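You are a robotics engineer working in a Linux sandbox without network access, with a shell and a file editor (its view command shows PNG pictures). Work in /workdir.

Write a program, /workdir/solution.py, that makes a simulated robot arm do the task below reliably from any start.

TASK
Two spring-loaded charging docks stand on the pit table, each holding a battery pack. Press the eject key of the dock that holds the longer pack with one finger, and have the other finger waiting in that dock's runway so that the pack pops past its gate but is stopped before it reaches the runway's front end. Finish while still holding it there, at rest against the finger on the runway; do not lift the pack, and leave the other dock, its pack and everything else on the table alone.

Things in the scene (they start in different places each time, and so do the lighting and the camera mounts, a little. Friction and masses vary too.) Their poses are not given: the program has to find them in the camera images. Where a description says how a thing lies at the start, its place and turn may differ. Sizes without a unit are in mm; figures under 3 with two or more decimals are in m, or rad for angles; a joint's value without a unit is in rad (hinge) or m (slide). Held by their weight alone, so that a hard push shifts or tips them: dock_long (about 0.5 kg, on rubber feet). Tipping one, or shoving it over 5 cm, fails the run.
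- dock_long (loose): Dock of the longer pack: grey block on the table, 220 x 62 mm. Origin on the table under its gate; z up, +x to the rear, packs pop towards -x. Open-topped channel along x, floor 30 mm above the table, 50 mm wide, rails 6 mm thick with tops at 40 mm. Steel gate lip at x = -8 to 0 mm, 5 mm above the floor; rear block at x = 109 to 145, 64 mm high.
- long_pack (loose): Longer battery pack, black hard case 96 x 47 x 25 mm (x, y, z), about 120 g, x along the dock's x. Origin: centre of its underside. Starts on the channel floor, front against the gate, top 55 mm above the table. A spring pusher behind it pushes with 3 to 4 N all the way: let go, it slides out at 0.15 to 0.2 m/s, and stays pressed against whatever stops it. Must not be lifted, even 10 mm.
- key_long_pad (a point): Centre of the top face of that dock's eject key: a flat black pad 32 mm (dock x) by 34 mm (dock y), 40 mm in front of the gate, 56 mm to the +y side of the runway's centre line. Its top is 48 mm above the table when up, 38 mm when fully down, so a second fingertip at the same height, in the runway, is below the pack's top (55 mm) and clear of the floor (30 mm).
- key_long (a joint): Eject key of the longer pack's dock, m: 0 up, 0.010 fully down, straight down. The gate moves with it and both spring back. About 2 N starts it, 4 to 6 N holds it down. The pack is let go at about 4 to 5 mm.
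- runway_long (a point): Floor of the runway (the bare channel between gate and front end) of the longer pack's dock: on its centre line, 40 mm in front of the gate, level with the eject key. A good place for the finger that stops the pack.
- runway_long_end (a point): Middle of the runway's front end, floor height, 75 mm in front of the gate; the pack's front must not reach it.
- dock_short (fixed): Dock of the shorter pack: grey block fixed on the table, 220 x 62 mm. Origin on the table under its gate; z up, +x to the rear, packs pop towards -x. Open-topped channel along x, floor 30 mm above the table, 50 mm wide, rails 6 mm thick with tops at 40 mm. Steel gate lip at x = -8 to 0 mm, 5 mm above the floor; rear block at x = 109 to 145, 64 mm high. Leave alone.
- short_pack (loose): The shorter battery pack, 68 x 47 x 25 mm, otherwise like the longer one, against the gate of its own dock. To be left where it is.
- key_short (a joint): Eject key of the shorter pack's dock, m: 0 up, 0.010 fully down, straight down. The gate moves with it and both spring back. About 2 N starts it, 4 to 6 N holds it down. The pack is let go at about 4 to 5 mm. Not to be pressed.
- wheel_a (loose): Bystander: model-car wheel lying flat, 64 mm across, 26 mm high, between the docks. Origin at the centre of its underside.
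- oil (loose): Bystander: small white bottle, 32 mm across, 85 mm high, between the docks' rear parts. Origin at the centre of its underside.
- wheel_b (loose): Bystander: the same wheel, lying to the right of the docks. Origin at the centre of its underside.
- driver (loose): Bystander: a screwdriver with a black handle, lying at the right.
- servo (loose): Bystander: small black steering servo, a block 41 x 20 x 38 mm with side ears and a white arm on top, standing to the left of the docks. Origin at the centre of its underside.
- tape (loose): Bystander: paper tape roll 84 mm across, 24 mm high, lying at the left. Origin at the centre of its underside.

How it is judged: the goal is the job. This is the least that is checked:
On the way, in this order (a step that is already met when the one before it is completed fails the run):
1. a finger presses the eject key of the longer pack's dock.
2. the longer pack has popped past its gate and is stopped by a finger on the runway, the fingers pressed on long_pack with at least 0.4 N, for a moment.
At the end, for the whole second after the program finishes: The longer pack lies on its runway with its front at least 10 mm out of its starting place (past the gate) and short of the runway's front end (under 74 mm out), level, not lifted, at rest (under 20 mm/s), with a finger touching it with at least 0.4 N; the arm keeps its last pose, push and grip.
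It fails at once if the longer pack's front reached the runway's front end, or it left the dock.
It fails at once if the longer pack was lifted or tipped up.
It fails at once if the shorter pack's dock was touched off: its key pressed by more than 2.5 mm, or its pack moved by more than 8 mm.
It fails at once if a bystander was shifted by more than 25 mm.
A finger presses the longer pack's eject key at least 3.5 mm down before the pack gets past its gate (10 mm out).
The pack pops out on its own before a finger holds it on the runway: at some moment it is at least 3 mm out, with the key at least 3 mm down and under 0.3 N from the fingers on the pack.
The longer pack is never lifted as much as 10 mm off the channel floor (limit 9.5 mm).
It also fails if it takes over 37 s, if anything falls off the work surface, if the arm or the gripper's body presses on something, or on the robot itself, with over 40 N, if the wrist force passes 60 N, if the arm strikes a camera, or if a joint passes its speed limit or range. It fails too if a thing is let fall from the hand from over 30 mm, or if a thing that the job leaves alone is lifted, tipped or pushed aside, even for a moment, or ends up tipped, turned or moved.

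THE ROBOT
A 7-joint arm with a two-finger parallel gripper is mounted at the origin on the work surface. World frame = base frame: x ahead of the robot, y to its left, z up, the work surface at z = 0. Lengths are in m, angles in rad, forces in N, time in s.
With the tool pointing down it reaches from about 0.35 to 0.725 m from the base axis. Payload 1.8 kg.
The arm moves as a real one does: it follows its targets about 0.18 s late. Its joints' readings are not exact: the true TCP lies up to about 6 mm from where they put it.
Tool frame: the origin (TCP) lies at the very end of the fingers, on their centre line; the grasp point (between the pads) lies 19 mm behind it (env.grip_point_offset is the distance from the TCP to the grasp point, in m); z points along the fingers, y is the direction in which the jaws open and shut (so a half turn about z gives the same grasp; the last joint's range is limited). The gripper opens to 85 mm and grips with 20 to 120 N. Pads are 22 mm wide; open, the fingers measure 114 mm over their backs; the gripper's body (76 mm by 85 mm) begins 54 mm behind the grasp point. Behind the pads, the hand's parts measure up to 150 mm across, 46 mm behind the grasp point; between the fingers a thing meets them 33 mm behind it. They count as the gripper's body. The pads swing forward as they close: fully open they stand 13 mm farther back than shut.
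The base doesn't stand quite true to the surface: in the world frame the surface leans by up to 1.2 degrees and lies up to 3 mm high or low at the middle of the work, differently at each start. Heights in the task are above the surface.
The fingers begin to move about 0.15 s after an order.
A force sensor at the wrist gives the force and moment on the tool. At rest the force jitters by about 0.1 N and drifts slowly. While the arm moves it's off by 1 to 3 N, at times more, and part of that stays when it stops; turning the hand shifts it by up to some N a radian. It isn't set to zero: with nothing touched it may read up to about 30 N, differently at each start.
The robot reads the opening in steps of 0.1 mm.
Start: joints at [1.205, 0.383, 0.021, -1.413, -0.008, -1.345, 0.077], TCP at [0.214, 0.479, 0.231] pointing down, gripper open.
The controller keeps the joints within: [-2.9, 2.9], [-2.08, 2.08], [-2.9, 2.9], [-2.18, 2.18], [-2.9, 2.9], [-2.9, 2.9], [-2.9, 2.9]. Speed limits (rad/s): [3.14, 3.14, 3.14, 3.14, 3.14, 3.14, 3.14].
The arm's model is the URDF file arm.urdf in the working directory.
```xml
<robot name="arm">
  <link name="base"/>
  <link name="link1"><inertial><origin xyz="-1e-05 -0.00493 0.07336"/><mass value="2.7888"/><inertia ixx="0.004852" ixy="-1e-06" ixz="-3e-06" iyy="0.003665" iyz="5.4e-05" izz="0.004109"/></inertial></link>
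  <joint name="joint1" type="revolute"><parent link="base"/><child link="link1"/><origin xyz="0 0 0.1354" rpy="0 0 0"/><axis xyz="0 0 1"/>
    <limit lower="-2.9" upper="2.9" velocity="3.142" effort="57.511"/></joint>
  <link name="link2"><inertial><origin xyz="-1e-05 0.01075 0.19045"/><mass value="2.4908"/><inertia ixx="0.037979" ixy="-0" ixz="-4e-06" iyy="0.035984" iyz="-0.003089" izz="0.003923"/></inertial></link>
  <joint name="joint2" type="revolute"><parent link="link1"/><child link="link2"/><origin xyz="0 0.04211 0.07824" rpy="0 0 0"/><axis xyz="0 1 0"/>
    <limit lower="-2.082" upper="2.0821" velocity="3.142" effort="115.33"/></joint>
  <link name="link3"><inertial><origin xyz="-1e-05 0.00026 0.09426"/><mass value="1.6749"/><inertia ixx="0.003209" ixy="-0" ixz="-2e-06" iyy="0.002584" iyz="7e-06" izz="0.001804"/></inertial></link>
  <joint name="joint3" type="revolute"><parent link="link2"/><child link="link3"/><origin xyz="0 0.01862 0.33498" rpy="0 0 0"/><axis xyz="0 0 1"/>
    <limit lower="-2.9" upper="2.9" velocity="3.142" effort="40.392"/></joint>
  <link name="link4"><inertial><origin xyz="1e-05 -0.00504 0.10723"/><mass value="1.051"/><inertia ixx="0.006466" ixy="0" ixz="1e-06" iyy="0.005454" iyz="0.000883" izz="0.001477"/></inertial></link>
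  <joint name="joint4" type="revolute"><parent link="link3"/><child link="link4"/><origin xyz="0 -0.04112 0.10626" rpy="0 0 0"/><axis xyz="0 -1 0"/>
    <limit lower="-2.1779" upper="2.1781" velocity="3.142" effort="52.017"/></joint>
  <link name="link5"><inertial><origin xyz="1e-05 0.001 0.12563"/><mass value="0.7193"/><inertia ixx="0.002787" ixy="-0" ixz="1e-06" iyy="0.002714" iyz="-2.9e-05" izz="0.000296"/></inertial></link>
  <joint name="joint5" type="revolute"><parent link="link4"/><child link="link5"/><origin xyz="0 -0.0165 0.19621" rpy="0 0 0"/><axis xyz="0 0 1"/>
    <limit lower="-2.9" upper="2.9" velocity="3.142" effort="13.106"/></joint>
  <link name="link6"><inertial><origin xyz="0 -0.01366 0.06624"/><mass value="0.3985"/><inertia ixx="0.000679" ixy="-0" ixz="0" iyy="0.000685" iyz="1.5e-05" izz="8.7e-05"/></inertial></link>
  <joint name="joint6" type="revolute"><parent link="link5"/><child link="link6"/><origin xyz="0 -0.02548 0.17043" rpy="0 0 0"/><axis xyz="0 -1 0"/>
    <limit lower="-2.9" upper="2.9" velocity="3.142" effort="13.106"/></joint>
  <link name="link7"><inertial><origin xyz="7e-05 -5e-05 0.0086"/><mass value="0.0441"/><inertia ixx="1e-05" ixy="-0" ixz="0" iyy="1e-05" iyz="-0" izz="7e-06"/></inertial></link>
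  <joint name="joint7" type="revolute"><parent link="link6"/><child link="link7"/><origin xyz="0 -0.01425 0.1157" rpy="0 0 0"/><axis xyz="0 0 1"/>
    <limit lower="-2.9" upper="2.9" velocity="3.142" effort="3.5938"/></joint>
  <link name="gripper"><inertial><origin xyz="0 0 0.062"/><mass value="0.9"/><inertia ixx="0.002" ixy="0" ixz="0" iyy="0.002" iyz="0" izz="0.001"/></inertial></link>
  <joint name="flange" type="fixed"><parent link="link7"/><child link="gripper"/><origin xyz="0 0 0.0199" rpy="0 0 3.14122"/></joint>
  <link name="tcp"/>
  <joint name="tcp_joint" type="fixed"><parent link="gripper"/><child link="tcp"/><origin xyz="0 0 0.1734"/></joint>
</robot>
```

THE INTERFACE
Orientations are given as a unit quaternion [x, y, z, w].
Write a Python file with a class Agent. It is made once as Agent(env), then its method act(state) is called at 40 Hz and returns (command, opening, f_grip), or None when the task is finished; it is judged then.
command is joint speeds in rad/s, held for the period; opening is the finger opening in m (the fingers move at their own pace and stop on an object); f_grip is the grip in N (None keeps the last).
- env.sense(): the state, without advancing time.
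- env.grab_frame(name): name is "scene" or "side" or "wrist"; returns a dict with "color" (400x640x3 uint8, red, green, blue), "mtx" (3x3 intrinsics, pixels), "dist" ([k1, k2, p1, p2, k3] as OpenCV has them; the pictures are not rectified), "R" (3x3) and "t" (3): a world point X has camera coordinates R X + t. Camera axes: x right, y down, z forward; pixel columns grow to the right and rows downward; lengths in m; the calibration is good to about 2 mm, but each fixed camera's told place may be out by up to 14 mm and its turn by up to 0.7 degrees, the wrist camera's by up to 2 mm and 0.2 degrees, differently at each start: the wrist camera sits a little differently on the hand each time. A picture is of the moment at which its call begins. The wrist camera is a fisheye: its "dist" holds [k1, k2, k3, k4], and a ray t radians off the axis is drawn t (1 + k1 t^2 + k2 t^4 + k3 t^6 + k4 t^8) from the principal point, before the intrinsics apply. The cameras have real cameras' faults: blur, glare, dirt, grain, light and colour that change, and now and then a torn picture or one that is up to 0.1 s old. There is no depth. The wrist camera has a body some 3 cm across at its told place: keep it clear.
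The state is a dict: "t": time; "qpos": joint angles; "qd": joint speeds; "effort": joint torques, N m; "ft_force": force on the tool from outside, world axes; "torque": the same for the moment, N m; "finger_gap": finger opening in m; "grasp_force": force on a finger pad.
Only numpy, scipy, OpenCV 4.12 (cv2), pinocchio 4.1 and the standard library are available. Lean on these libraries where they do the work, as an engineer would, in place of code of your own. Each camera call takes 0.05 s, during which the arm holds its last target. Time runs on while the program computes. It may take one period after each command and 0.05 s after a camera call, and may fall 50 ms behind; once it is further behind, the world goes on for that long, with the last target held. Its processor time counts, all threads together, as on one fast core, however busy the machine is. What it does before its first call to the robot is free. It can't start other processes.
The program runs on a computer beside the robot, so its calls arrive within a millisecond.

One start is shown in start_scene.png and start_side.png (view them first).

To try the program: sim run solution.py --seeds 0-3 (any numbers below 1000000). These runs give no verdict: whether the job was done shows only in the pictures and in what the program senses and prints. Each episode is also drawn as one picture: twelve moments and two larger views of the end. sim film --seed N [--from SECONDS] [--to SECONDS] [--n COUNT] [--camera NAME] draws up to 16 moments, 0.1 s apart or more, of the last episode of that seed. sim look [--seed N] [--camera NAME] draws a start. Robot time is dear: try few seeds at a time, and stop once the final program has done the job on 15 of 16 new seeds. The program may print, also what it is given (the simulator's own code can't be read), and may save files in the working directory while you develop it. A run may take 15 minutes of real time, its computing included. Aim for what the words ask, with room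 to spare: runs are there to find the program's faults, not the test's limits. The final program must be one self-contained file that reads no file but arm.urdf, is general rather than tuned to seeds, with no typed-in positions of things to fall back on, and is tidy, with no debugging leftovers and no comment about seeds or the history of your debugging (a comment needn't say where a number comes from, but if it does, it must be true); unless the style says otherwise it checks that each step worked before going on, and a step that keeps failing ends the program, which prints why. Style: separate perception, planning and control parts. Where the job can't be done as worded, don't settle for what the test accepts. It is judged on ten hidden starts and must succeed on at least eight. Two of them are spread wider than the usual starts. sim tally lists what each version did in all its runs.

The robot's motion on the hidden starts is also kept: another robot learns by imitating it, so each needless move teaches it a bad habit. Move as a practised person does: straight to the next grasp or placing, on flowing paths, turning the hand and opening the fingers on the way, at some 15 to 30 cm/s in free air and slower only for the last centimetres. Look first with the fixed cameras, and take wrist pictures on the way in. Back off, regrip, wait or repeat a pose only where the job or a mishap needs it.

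View /workdir/start_scene.png

View /workdir/start_side.png

```bash
cd /workdir; ls -la; sim --help; sim run --help; sim look --help; sim film --help; nproc; python3 -V
```

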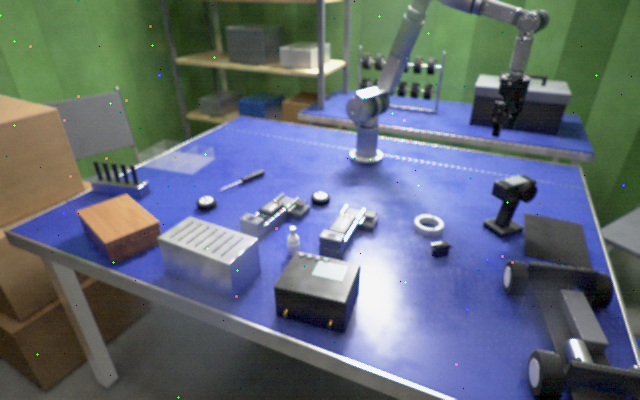

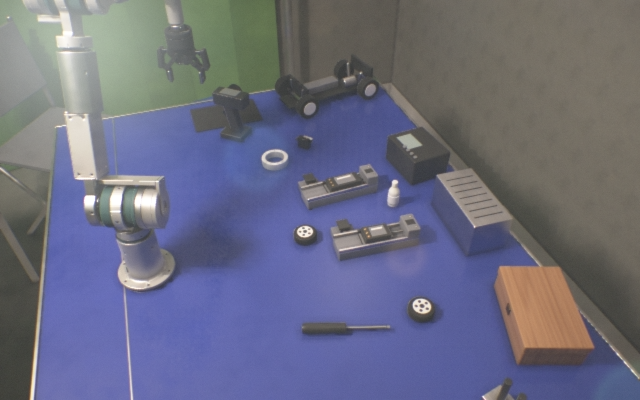

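```text
total 692
drwxr-xr-x  3 agent agent   4096 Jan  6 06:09 .
drwxr-xr-x 23 root  root    4096 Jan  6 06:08 ..
-rw-r--r--  1 agent agent   3451 Jan  1  1970 arm.urdf
drwxr-xr-x  2 agent agent   4096 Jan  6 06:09 pics
-rw-r--r--  1 agent agent 382551 Jan  1  1970 start_scene.png
-rw-r--r--  1 agent agent 306814 Jan  1  1970 start_side.png
usage: sim [-h] {run,look,film,tally} ...

positional arguments:
  {run,look,film,tally}

options:
  -h, --help            show this help message and exit
usage: sim run [-h] [--seeds SEEDS] [--film] program

positional arguments:
  program

options:
  -h, --help     show this help message and exit
  --seeds SEEDS
  --film
usage: sim look [-h] [--seed SEED] [--camera CAMERA]

options:
  -h, --help       show this help message and exit
  --seed SEED
  --camera CAMERA
usage: sim film [-h] [--seed SEED] [--from START] [--to STOP] [--n N]
                [--camera CAMERA]

options:
  -h, --help       show this help message and exit
  --seed SEED
  --from START
  --to STOP
  --n N
  --camera CAMERA
4
Python 3.13.15
```

```bash
cd /workdir; python3 -c "
import cv2,numpy as np
a=cv2.imread('start_scene.png')[170:290,220:400];b=cv2.imread('start_side.png')[150:270,270:450]
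cv2.imwrite('pics/z.png',cv2.resize(np.vstack([a,b]),None,fx=6,fy=6,interpolation=cv2.INTER_CUBIC))"; for s in 1 2; do sim look --seed $s; done; sim look --seed 1 --camera wrist; ls pics; sim tally; python3 -c "import matplotlib" ; pip list 2>/dev/null
```

View /workdir/pics/z.png

```text
picture: /workdir/pics/look_1.png
picture: /workdir/pics/look_2.png
picture: /workdir/pics/look_3.png
look_1.png
look_2.png
look_3.png
z.png
no runs yet
Traceback (most recent call last):
  File "<string>", line 1, in <module>
    import matplotlib
ModuleNotFoundError: No module named 'matplotlib'
```

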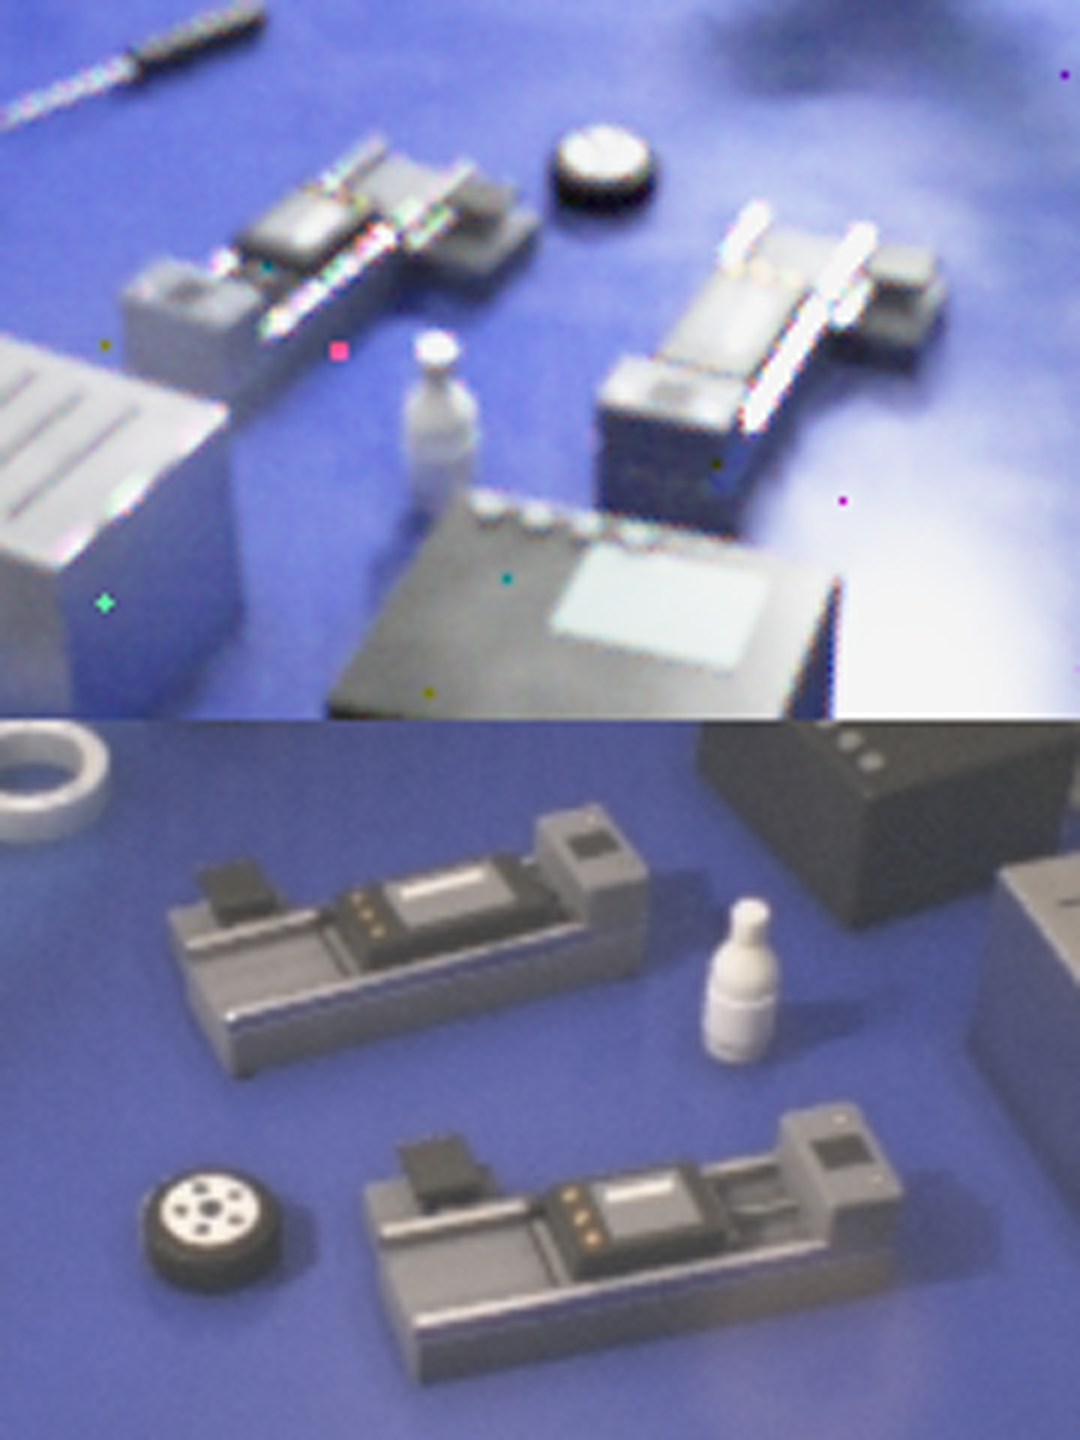

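View /workdir/pics/look_1.png

View /workdir/pics/look_2.png

View /workdir/pics/look_3.png

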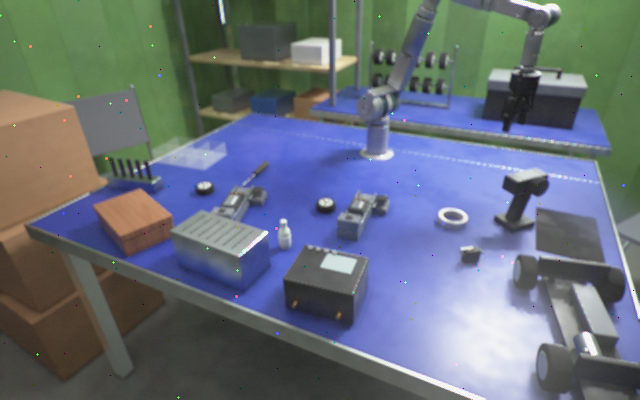

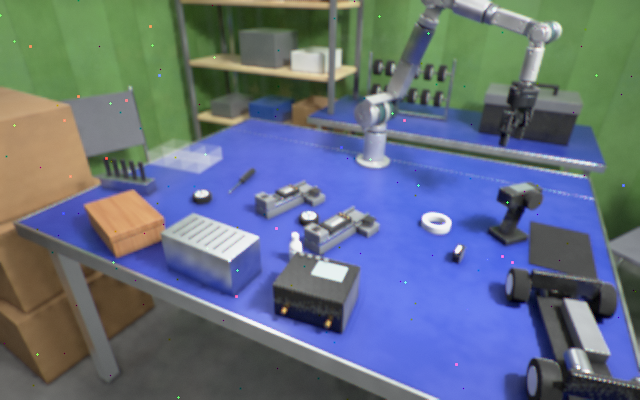

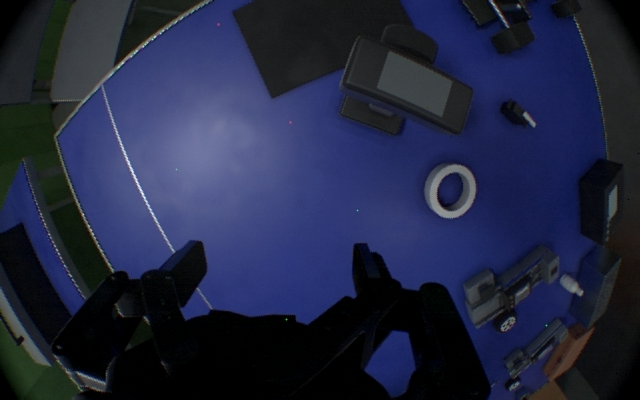

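```bash
cd /workdir; mkdir -p dev data; cat > dev/probe0.py <<'E'
import pickle,time,numpy as np
class Agent:
    def __init__(s,env):
        s.env=env
    def act(s,st):
        d={'st':st}
        for n in('side','scene','wrist'):
            d[n]=s.env.grab_frame(n)
        d['side2']=s.env.grab_frame('side')
        pickle.dump(d,open('/workdir/data/p0_%d.pkl'%int(time.time()*1000),'wb'))
        print([a for a in dir(s.env) if a[0]!='_'], s.env.grip_point_offset, s.env.sense()['t'])
        return None
E
sim run dev/probe0.py --seeds 0-9; ls data pics; sim tally
```

```text
seed 0: ran (1.5 s)
  peaks (forces smoothed over 0.04 s; joint_speed as a share of its limit): {'wrist_N': 0.06, 'joint_speed': 0.0}
  printed:
    ['Unreachable', 'grab_frame', 'grip_point_offset', 'sense'] 0.0187 0.2
seed 1: ran (1.5 s)
  peaks (forces smoothed over 0.04 s; joint_speed as a share of its limit): {'wrist_N': 0.42, 'joint_speed': 0.01}
  printed:
    ['Unreachable', 'grab_frame', 'grip_point_offset', 'sense'] 0.0187 0.2
seed 2: ran (1.5 s)
  peaks (forces smoothed over 0.04 s; joint_speed as a share of its limit): {'wrist_N': 0.05, 'joint_speed': 0.0}
  printed:
    ['Unreachable', 'grab_frame', 'grip_point_offset', 'sense'] 0.0187 0.2
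seed 3: ran (1.5 s)
  peaks (forces smoothed over 0.04 s; joint_speed as a share of its limit): {'wrist_N': 0.42, 'joint_speed': 0.01}
  printed:
    ['Unreachable', 'grab_frame', 'grip_point_offset', 'sense'] 0.0187 0.2
seed 4: ran (1.5 s)
  peaks (forces smoothed over 0.04 s; joint_speed as a share of its limit): {'wrist_N': 0.34, 'joint_speed': 0.02}
  printed:
    ['Unreachable', 'grab_frame', 'grip_point_offset', 'sense'] 0.0187 0.2
seed 5: ran (1.5 s)
  peaks (forces smoothed over 0.04 s; joint_speed as a share of its limit): {'wrist_N': 0.21, 'joint_speed': 0.01}
  printed:
    ['Unreachable', 'grab_frame', 'grip_point_offset', 'sense'] 0.0187 0.2
seed 6: ran (1.5 s)
  peaks (forces smoothed over 0.04 s; joint_speed as a share of its limit): {'wrist_N': 0.79, 'joint_speed': 0.05}
  printed:
    ['Unreachable', 'grab_frame', 'grip_point_offset', 'sense'] 0.0187 0.2
seed 7: ran (1.5 s)
  peaks (forces smoothed over 0.04 s; joint_speed as a share of its limit): {'wrist_N': 0.41, 'joint_speed': 0.01}
  printed:
    ['Unreachable', 'grab_frame', 'grip_point_offset', 'sense'] 0.0187 0.2
seed 8: ran (1.5 s)
  peaks (forces smoothed over 0.04 s; joint_speed as a share of its limit): {'wrist_N': 0.26, 'joint_speed': 0.01}
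  printed:
    ['Unreachable', 'grab_frame', 'grip_point_offset', 'sense'] 0.0187 0.2
seed 9: ran (1.5 s)
  peaks (forces smoothed over 0.04 s; joint_speed as a share of its limit): {'wrist_N': 0.4, 'joint_speed': 0.01}
  printed:
    ['Unreachable', 'grab_frame', 'grip_point_offset', 'sense'] 0.0187 0.2
10 run
data:
p0_1799215835572.pkl
p0_1799215836196.pkl
p0_1799215838804.pkl
p0_1799215838950.pkl
p0_1799215846419.pkl
p0_1799215847357.pkl
p0_1799215851559.pkl
p0_1799215851841.pkl
p0_1799215856986.pkl
p0_1799215857175.pkl

pics:
look_1.png
look_2.png
look_3.png
z.png
version 1, dev/probe0.py: 10 runs, on seeds 0-9; peak wrist force 1 N, highest fall 0 mm, largest shift of a thing to be left alone 0 mm
The program as it stands hasn't run.
```

```bash
cd /workdir; cat > dev/v.py <<'E'
import pickle,glob,cv2,numpy as np,pinocchio as pin
np.set_printoptions(precision=4,suppress=True,linewidth=150)
m=pin.buildModelFromUrdf('arm.urdf');da=m.createData();f=m.getFrameId('tcp')
ims=[]
for i,p in enumerate(sorted(glob.glob('data/p0*'))):
    d=pickle.load(open(p,'rb'))
    pin.framesForwardKinematics(m,da,np.array(d['st']['qpos']));T=da.oMf[f]
    if i<3:
        print(d['st']);print(T)
        for n in('side','scene','wrist'):
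            c=d[n];print(n,c.keys(),c['mtx'].ravel(),c['dist'],-c['R'].T@c['t']);print(c['R'])
        c=d['wrist'];print('cam in tool',T.rotation.T@(-c['R'].T@c['t']-T.translation));print(T.rotation.T@c['R'].T)
    ims.append(cv2.resize(d['side']['color'][110:330,220:500,::-1],None,fx=1.8,fy=1.8,interpolation=cv2.INTER_CUBIC))
ims+= [ims[0]*0]*2
cv2.imwrite('pics/z.png',np.vstack([np.hstack(ims[i:i+3]) for i in range(0,12,3)]))
E
python3 dev/v.py
```

View /workdir/pics/z.png

```text
{'t': 0.0, 'qpos': array([ 1.206 ,  0.3833,  0.0258, -1.4173, -0.0012, -1.3452,  0.0721]), 'qd': array([ 0.0015,  0.0005,  0.0013, -0.0022,  0.0003, -0.0009,  0.0002]), 'effort': array([ -0.2811, -22.511 ,  -0.9399,   7.3672,  -0.4026,  -0.1   ,  -0.004 ]), 'ft_force': array([ -0.4704,  -4.4121, -17.4227]), 'torque': array([ 0.1675,  0.234 , -0.0649]), 'grasp_force': 0.0, 'finger_gap': 0.08534599999999999}
  R =
   0.400645    0.916186  -0.0093292
   0.916221   -0.400672 -0.00106431
-0.00471305  -0.0081212   -0.999956
  p =  0.20958 0.479718  0.22949

side dict_keys(['color', 'mtx', 'dist', 'R', 't']) [507.7778   0.     325.9444   0.     507.7778 210.8333   0.       0.       1.    ] [-0.0038  0.      0.      0.      0.    ] [ 0.1438 -0.9558  0.96  ]
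[[ 0.9422 -0.3344  0.0216]
 [-0.1984 -0.6087 -0.7682]
 [ 0.27    0.7195 -0.6398]]
scene dict_keys(['color', 'mtx', 'dist', 'R', 't']) [383.9556   0.     321.6167   0.     384.0722 199.9611   0.       0.       1.    ] [0. 0. 0. 0. 0.] [1.415  0.4542 0.6408]
[[-0.445   0.8949  0.0338]
 [ 0.4312  0.2471 -0.8678]
 [-0.7849 -0.3716 -0.4958]]
wrist dict_keys(['color', 'mtx', 'dist', 'R', 't']) [265.145   0.    315.96    0.    265.475 198.75    0.      0.      1.   ] [-0.0184 -0.0012 -0.0013  0.    ] [0.2564 0.536  0.3714]
[[ 0.9161 -0.4009 -0.0093]
 [-0.3823 -0.8801  0.2815]
 [-0.1211 -0.2543 -0.9595]]
cam in tool [ 0.0697  0.0192 -0.1424]
[[-0.0003 -0.9609 -0.277 ]
 [ 1.      0.0001 -0.0012]
 [ 0.0012 -0.277   0.9609]]
{'t': 0.0, 'qpos': array([ 1.2084,  0.3833,  0.0261, -1.4173,  0.0051, -1.3477,  0.081 ]), 'qd': array([-0.0014, -0.0001,  0.0053,  0.003 ,  0.0462,  0.0036,  0.0014]), 'effort': array([ -0.6019, -21.9742,  -0.8739,   7.426 ,  -0.3761,  -0.0354,   0.023 ]), 'ft_force': array([  1.8124, -11.539 ,  -5.2361]), 'torque': array([-0.123 ,  0.0403, -0.1455]), 'grasp_force': 0.0, 'finger_gap': 0.08534599999999999}
  R =
   0.407671    0.912987  -0.0161183
   0.913096   -0.407742 -0.00127176
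-0.00773319  -0.0141991   -0.999869
  p = 0.206229 0.480162 0.229279

side dict_keys(['color', 'mtx', 'dist', 'R', 't']) [507.7778   0.     325.9444   0.     507.7778 210.8333   0.       0.       1.    ] [-0.0038  0.      0.      0.      0.    ] [ 0.1761 -0.9572  0.9722]
[[ 0.9429 -0.3322 -0.0238]
 [-0.2388 -0.6244 -0.7437]
 [ 0.2322  0.7069 -0.6681]]
scene dict_keys(['color', 'mtx', 'dist', 'R', 't']) [383.9556   0.     321.6167   0.     384.0722 199.9611   0.       0.       1.    ] [0. 0. 0. 0. 0.] [1.4453 0.4541 0.622 ]
[[-0.4404  0.8978 -0.0093]
 [ 0.449   0.2112 -0.8682]
 [-0.7775 -0.3865 -0.4961]]
wrist dict_keys(['color', 'mtx', 'dist', 'R', 't']) [265.145   0.    315.96    0.    265.475 198.75    0.      0.      1.   ] [-0.0184 -0.0012 -0.0013  0.    ] [0.2547 0.5361 0.3709]
[[ 0.9129 -0.4079 -0.0139]
 [-0.3875 -0.877   0.2843]
 [-0.1282 -0.2541 -0.9586]]
cam in tool [ 0.0697  0.0195 -0.1425]
[[-0.0001 -0.9609 -0.2769]
 [ 1.     -0.0002  0.0002]
 [-0.0003 -0.2769  0.9609]]
{'t': 0.0, 'qpos': array([ 1.2079,  0.3833,  0.0258, -1.4137,  0.0038, -1.3427,  0.0715]), 'qd': array([-0.0028, -0.0018, -0.0025,  0.0017,  0.0085,  0.0042,  0.0002]), 'effort': array([ -0.3968, -22.4263,  -0.8954,  10.6764,  -0.3644,  -0.113 ,   0.0234]), 'ft_force': array([  6.2942,  12.123 , -20.3077]), 'torque': array([ 0.2736, -0.3728, -0.1394]), 'grasp_force': 0.0, 'finger_gap': 0.08534599999999999}
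  R =
  0.399484   0.916662 -0.0119351
  0.916739  -0.399436 0.00632009
0.00102606 -0.0134662  -0.999909
  p = 0.207978 0.482629 0.230608

side dict_keys(['color', 'mtx', 'dist', 'R', 't']) [507.7778   0.     325.9444   0.     507.7778 210.8333   0.       0.       1.    ] [-0.0038  0.      0.      0.      0.    ] [ 0.1437 -0.9656  0.9609]
[[ 0.9317 -0.3626 -0.0225]
 [-0.2547 -0.6077 -0.7522]
 [ 0.2591  0.7066 -0.6585]]
scene dict_keys(['color', 'mtx', 'dist', 'R', 't']) [383.9556   0.     321.6167   0.     384.0722 199.9611   0.       0.       1.    ] [0. 0. 0. 0. 0.] [1.4475 0.4231 0.6523]
[[-0.4165  0.9088  0.0243]
 [ 0.4393  0.2246 -0.8698]
 [-0.796  -0.3516 -0.4928]]
wrist dict_keys(['color', 'mtx', 'dist', 'R', 't']) [265.145   0.    315.96    0.    265.475 198.75    0.      0.      1.   ] [-0.0184 -0.0012 -0.0013  0.    ] [0.255  0.538  0.3728]
[[ 0.9166 -0.3996 -0.0149]
 [-0.3804 -0.8827  0.2759]
 [-0.1234 -0.2473 -0.9611]]
cam in tool [ 0.0697  0.0191 -0.1424]
[[-0.0002 -0.9609 -0.2769]
 [ 1.      0.0002 -0.0014]
 [ 0.0014 -0.2769  0.9609]]
```

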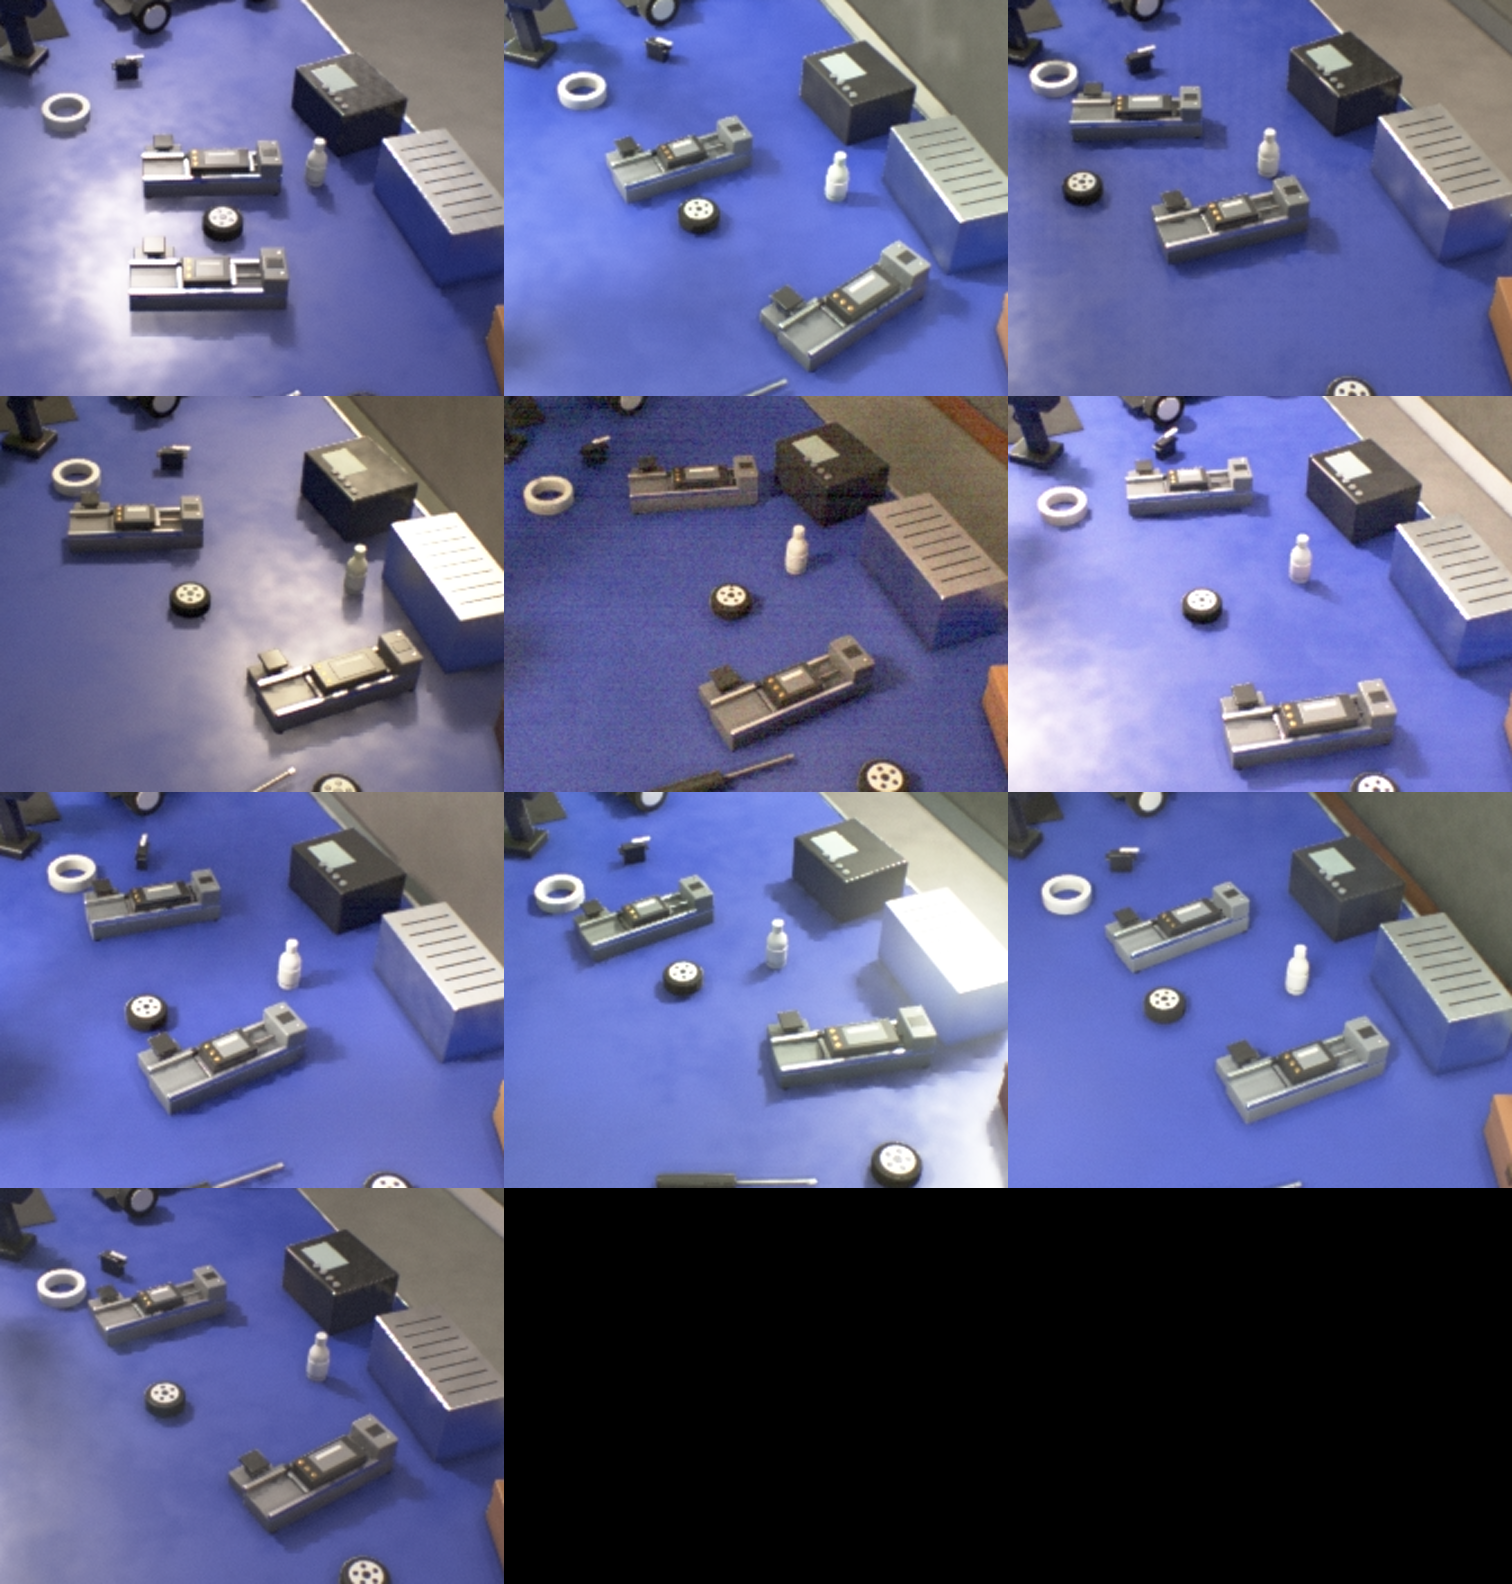

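```bash
cd /workdir; cat > dev/c0.py <<'E'
import pickle,glob,cv2,numpy as np,time
def proj(c,P):
    X=P@c['R'].T+c['t'];x=X[...,:2]/X[...,2:];r2=(x**2).sum(-1,keepdims=True);x=x*(1+c['dist'][0]*r2)
    return x*[c['mtx'][0,0],c['mtx'][1,1]]+c['mtx'][:2,2]
E=[(-75,-31,100,-31,40),(-75,-25,0,-25,40),(-75,25,0,25,40),(-75,-31,145,-31,2),(-75,-25,-75,25,30),(-75,-31,-75,31,2),
(-56,39,-24,39,48),(-56,73,-24,73,48),(-56,39,-56,73,48),(-24,39,-24,73,48),(0,-23,0,23,55),(0,23,68,23,55),(109,-31,109,31,64),(145,-31,145,31,64),(109,31,145,31,64),(109,-31,145,-31,64)]
res=.003;xs=np.arange(.15,.95,res);ys=np.arange(-.5,.5,res)
def detect(c):
    im=cv2.GaussianBlur(np.log(c['color'].astype(np.float32)+20),(0,0),.7)
    G=np.stack(np.meshgrid(xs,ys),-1);M={}
    for z in {e[4] for e in E}:
        uv=proj(c,np.dstack([G,np.full(G.shape[:2],z/1e3)])).astype(np.float32)
        r=cv2.remap(im,uv,None,cv2.INTER_LINEAR,borderMode=cv2.BORDER_REPLICATE)
        gx=cv2.Sobel(r,-1,1,0)/8;gy=cv2.Sobel(r,-1,0,1)/8
        a=(gx*gx).sum(2);b=(gy*gy).sum(2);d=(gx*gy).sum(2);n=a+b+.08**2
        M[z]=((b-a)/n,-2*d/n)
    m=55;H,W=G.shape[:2];best=np.full((H-2*m,W-2*m),-9,np.float32);by=best*0
    for yaw in np.radians(np.arange(-48,49,3)):
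        R=np.array([[np.cos(yaw),-np.sin(yaw)],[np.sin(yaw),np.cos(yaw)]]);S=[best*0,best*0];N=[0,0]
        A={z:np.float32(np.cos(2*yaw))*M[z][0]+np.float32(np.sin(2*yaw))*M[z][1] for z in M}
        for x0,y0,x1,y1,z in E:
            k=int(x0==x1);n=int(np.hypot(x1-x0,y1-y0)/(8 if k else 14))+1
            for t in (np.arange(n)+.5)/n:
                i,j=np.rint(R@[x0+(x1-x0)*t,y0+(y1-y0)*t]/1e3/res).astype(int)
                S[k]+=A[z][m+j:H-m+j,m+i:W-m+i];N[k]+=1
        s=(S[0]/N[0]-S[1]/N[1])/2
        by[s>best]=yaw;best=np.maximum(best,s)
    out=[]
    for k in range(4):
        j,i=np.unravel_index(best.argmax(),best.shape);out.append((xs[i+m],ys[j+m],by[j,i],best[j,i]));cv2.circle(best,(int(i),int(j)),25,-9,-1)
    return out
if __name__=='__main__':
  ims=[]
  for p in sorted(glob.glob('data/p0*')):
    d=pickle.load(open(p,'rb'));c=d['side'];t=time.time();o=detect(c);print(round(time.time()-t,2),np.round(o,3).tolist())
    print('    ',np.round(detect(d['scene']),3).tolist())
    for x,y,yaw,s in o[:2]:
        R=np.array([[np.cos(yaw),-np.sin(yaw),0],[np.sin(yaw),np.cos(yaw),0],[0,0,1]])
        u=proj(c,np.array([x,y,.03])+R@[.035,0,0]);u0=u-[62,38];k=4
        im=cv2.warpAffine(c['color'][...,::-1].copy(),np.array([[k,0,-k*u0[0]],[0,k,-k*u0[1]]]),(500,300),flags=cv2.INTER_CUBIC)
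        for x0,y0,x1,y1,z in E:
            a,b=(proj(c,np.array([[x0,y0,z],[x1,y1,z]])/1e3@R.T+[x,y,0])-u0)*k
            cv2.line(im,tuple(a.astype(int)),tuple(b.astype(int)),(0,255,0),1)
        ims.append(im)
  cv2.imwrite('pics/z.png',np.vstack([np.hstack(ims[i:i+4]) for i in range(0,20,4)]))
E
python3 dev/c0.py
```

View /workdir/pics/z.png

```text
0.37 [[0.543, 0.115, -0.262, 0.538], [0.45, -0.116, -0.262, 0.523], [0.624, 0.118, -0.367, 0.298], [0.594, -0.143, -0.314, 0.216]]
     [[0.528, 0.112, -0.262, 0.353], [0.648, -0.044, -0.157, 0.242], [0.447, -0.104, -0.262, 0.222], [0.564, 0.004, 0.681, 0.215]]
0.39 [[0.588, -0.281, 0.314, 0.6], [0.465, 0.091, 0.052, 0.494], [0.672, -0.236, 0.262, 0.294], [0.366, -0.335, 0.052, 0.222]]
     [[0.498, 0.109, 0.105, 0.248], [0.627, 0.124, 0.157, 0.234], [0.624, -0.254, 0.367, 0.233], [0.621, 0.04, 0.262, 0.189]]
0.36 [[0.489, -0.068, -0.052, 0.573], [0.441, 0.244, -0.314, 0.473], [0.543, 0.289, -0.262, 0.247], [0.387, 0.325, -0.052, 0.211]]
     [[0.426, 0.25, -0.314, 0.25], [0.558, 0.196, 0.157, 0.183], [0.711, -0.074, -0.105, 0.172], [0.729, 0.169, 0.314, 0.172]]
0.36 [[0.594, -0.221, 0.052, 0.68], [0.426, 0.196, -0.209, 0.422], [0.432, 0.334, -0.367, 0.383], [0.396, 0.127, -0.209, 0.297]]
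     [[0.6, -0.209, 0.052, 0.26], [0.435, 0.217, -0.262, 0.246], [0.753, -0.14, -0.052, 0.194], [0.72, -0.071, -0.052, 0.192]]
0.36 [[0.516, -0.245, 0.052, 0.659], [0.573, 0.256, -0.314, 0.536], [0.591, -0.239, 0.052, 0.269], [0.654, 0.238, -0.157, 0.237]]
     [[0.777, 0.274, 0.209, 0.263], [0.702, -0.089, 0.0, 0.23], [0.621, 0.022, 0.628, 0.225], [0.783, -0.314, 0.838, 0.221]]
0.38 [[0.501, -0.254, -0.157, 0.627], [0.528, 0.319, -0.262, 0.505], [0.585, -0.248, -0.157, 0.29], [0.45, 0.328, -0.209, 0.252]]
     [[0.525, 0.298, -0.157, 0.26], [0.51, -0.272, -0.105, 0.257], [0.585, 0.046, 0.419, 0.254], [0.66, 0.277, -0.105, 0.239]]
0.37 [[0.477, -0.125, 0.157, 0.619], [0.492, 0.256, -0.052, 0.502], [0.381, -0.293, 0.052, 0.256], [0.387, -0.146, 0.105, 0.22]]
     [[0.615, 0.223, 0.262, 0.283], [0.555, 0.295, 0.105, 0.264], [0.702, 0.247, 0.314, 0.246], [0.456, 0.286, 0.052, 0.221]]
0.33 [[0.606, -0.185, -0.157, 0.625], [0.435, 0.202, 0.105, 0.61], [0.384, -0.311, -0.314, 0.254], [0.693, -0.179, -0.209, 0.239]]
     [[0.417, 0.19, 0.052, 0.266], [0.51, 0.205, 0.157, 0.23], [0.636, 0.238, 0.367, 0.201], [0.615, 0.052, 0.419, 0.191]]
0.36 [[0.57, -0.203, 0.105, 0.617], [0.51, 0.139, 0.209, 0.545], [0.648, -0.194, 0.052, 0.242], [0.588, 0.16, 0.157, 0.23]]
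     [[0.537, 0.16, 0.209, 0.35], [0.663, 0.196, 0.367, 0.313], [0.777, -0.005, 0.628, 0.231], [0.783, 0.268, 0.367, 0.221]]
0.33 [[0.564, -0.206, 0.209, 0.621], [0.483, 0.232, 0.052, 0.493], [0.654, -0.173, 0.157, 0.274], [0.489, 0.328, -0.209, 0.219]]
     [[0.504, 0.232, 0.105, 0.347], [0.594, 0.247, 0.157, 0.319], [0.585, -0.197, 0.209, 0.248], [0.732, 0.268, 0.314, 0.245]]
```

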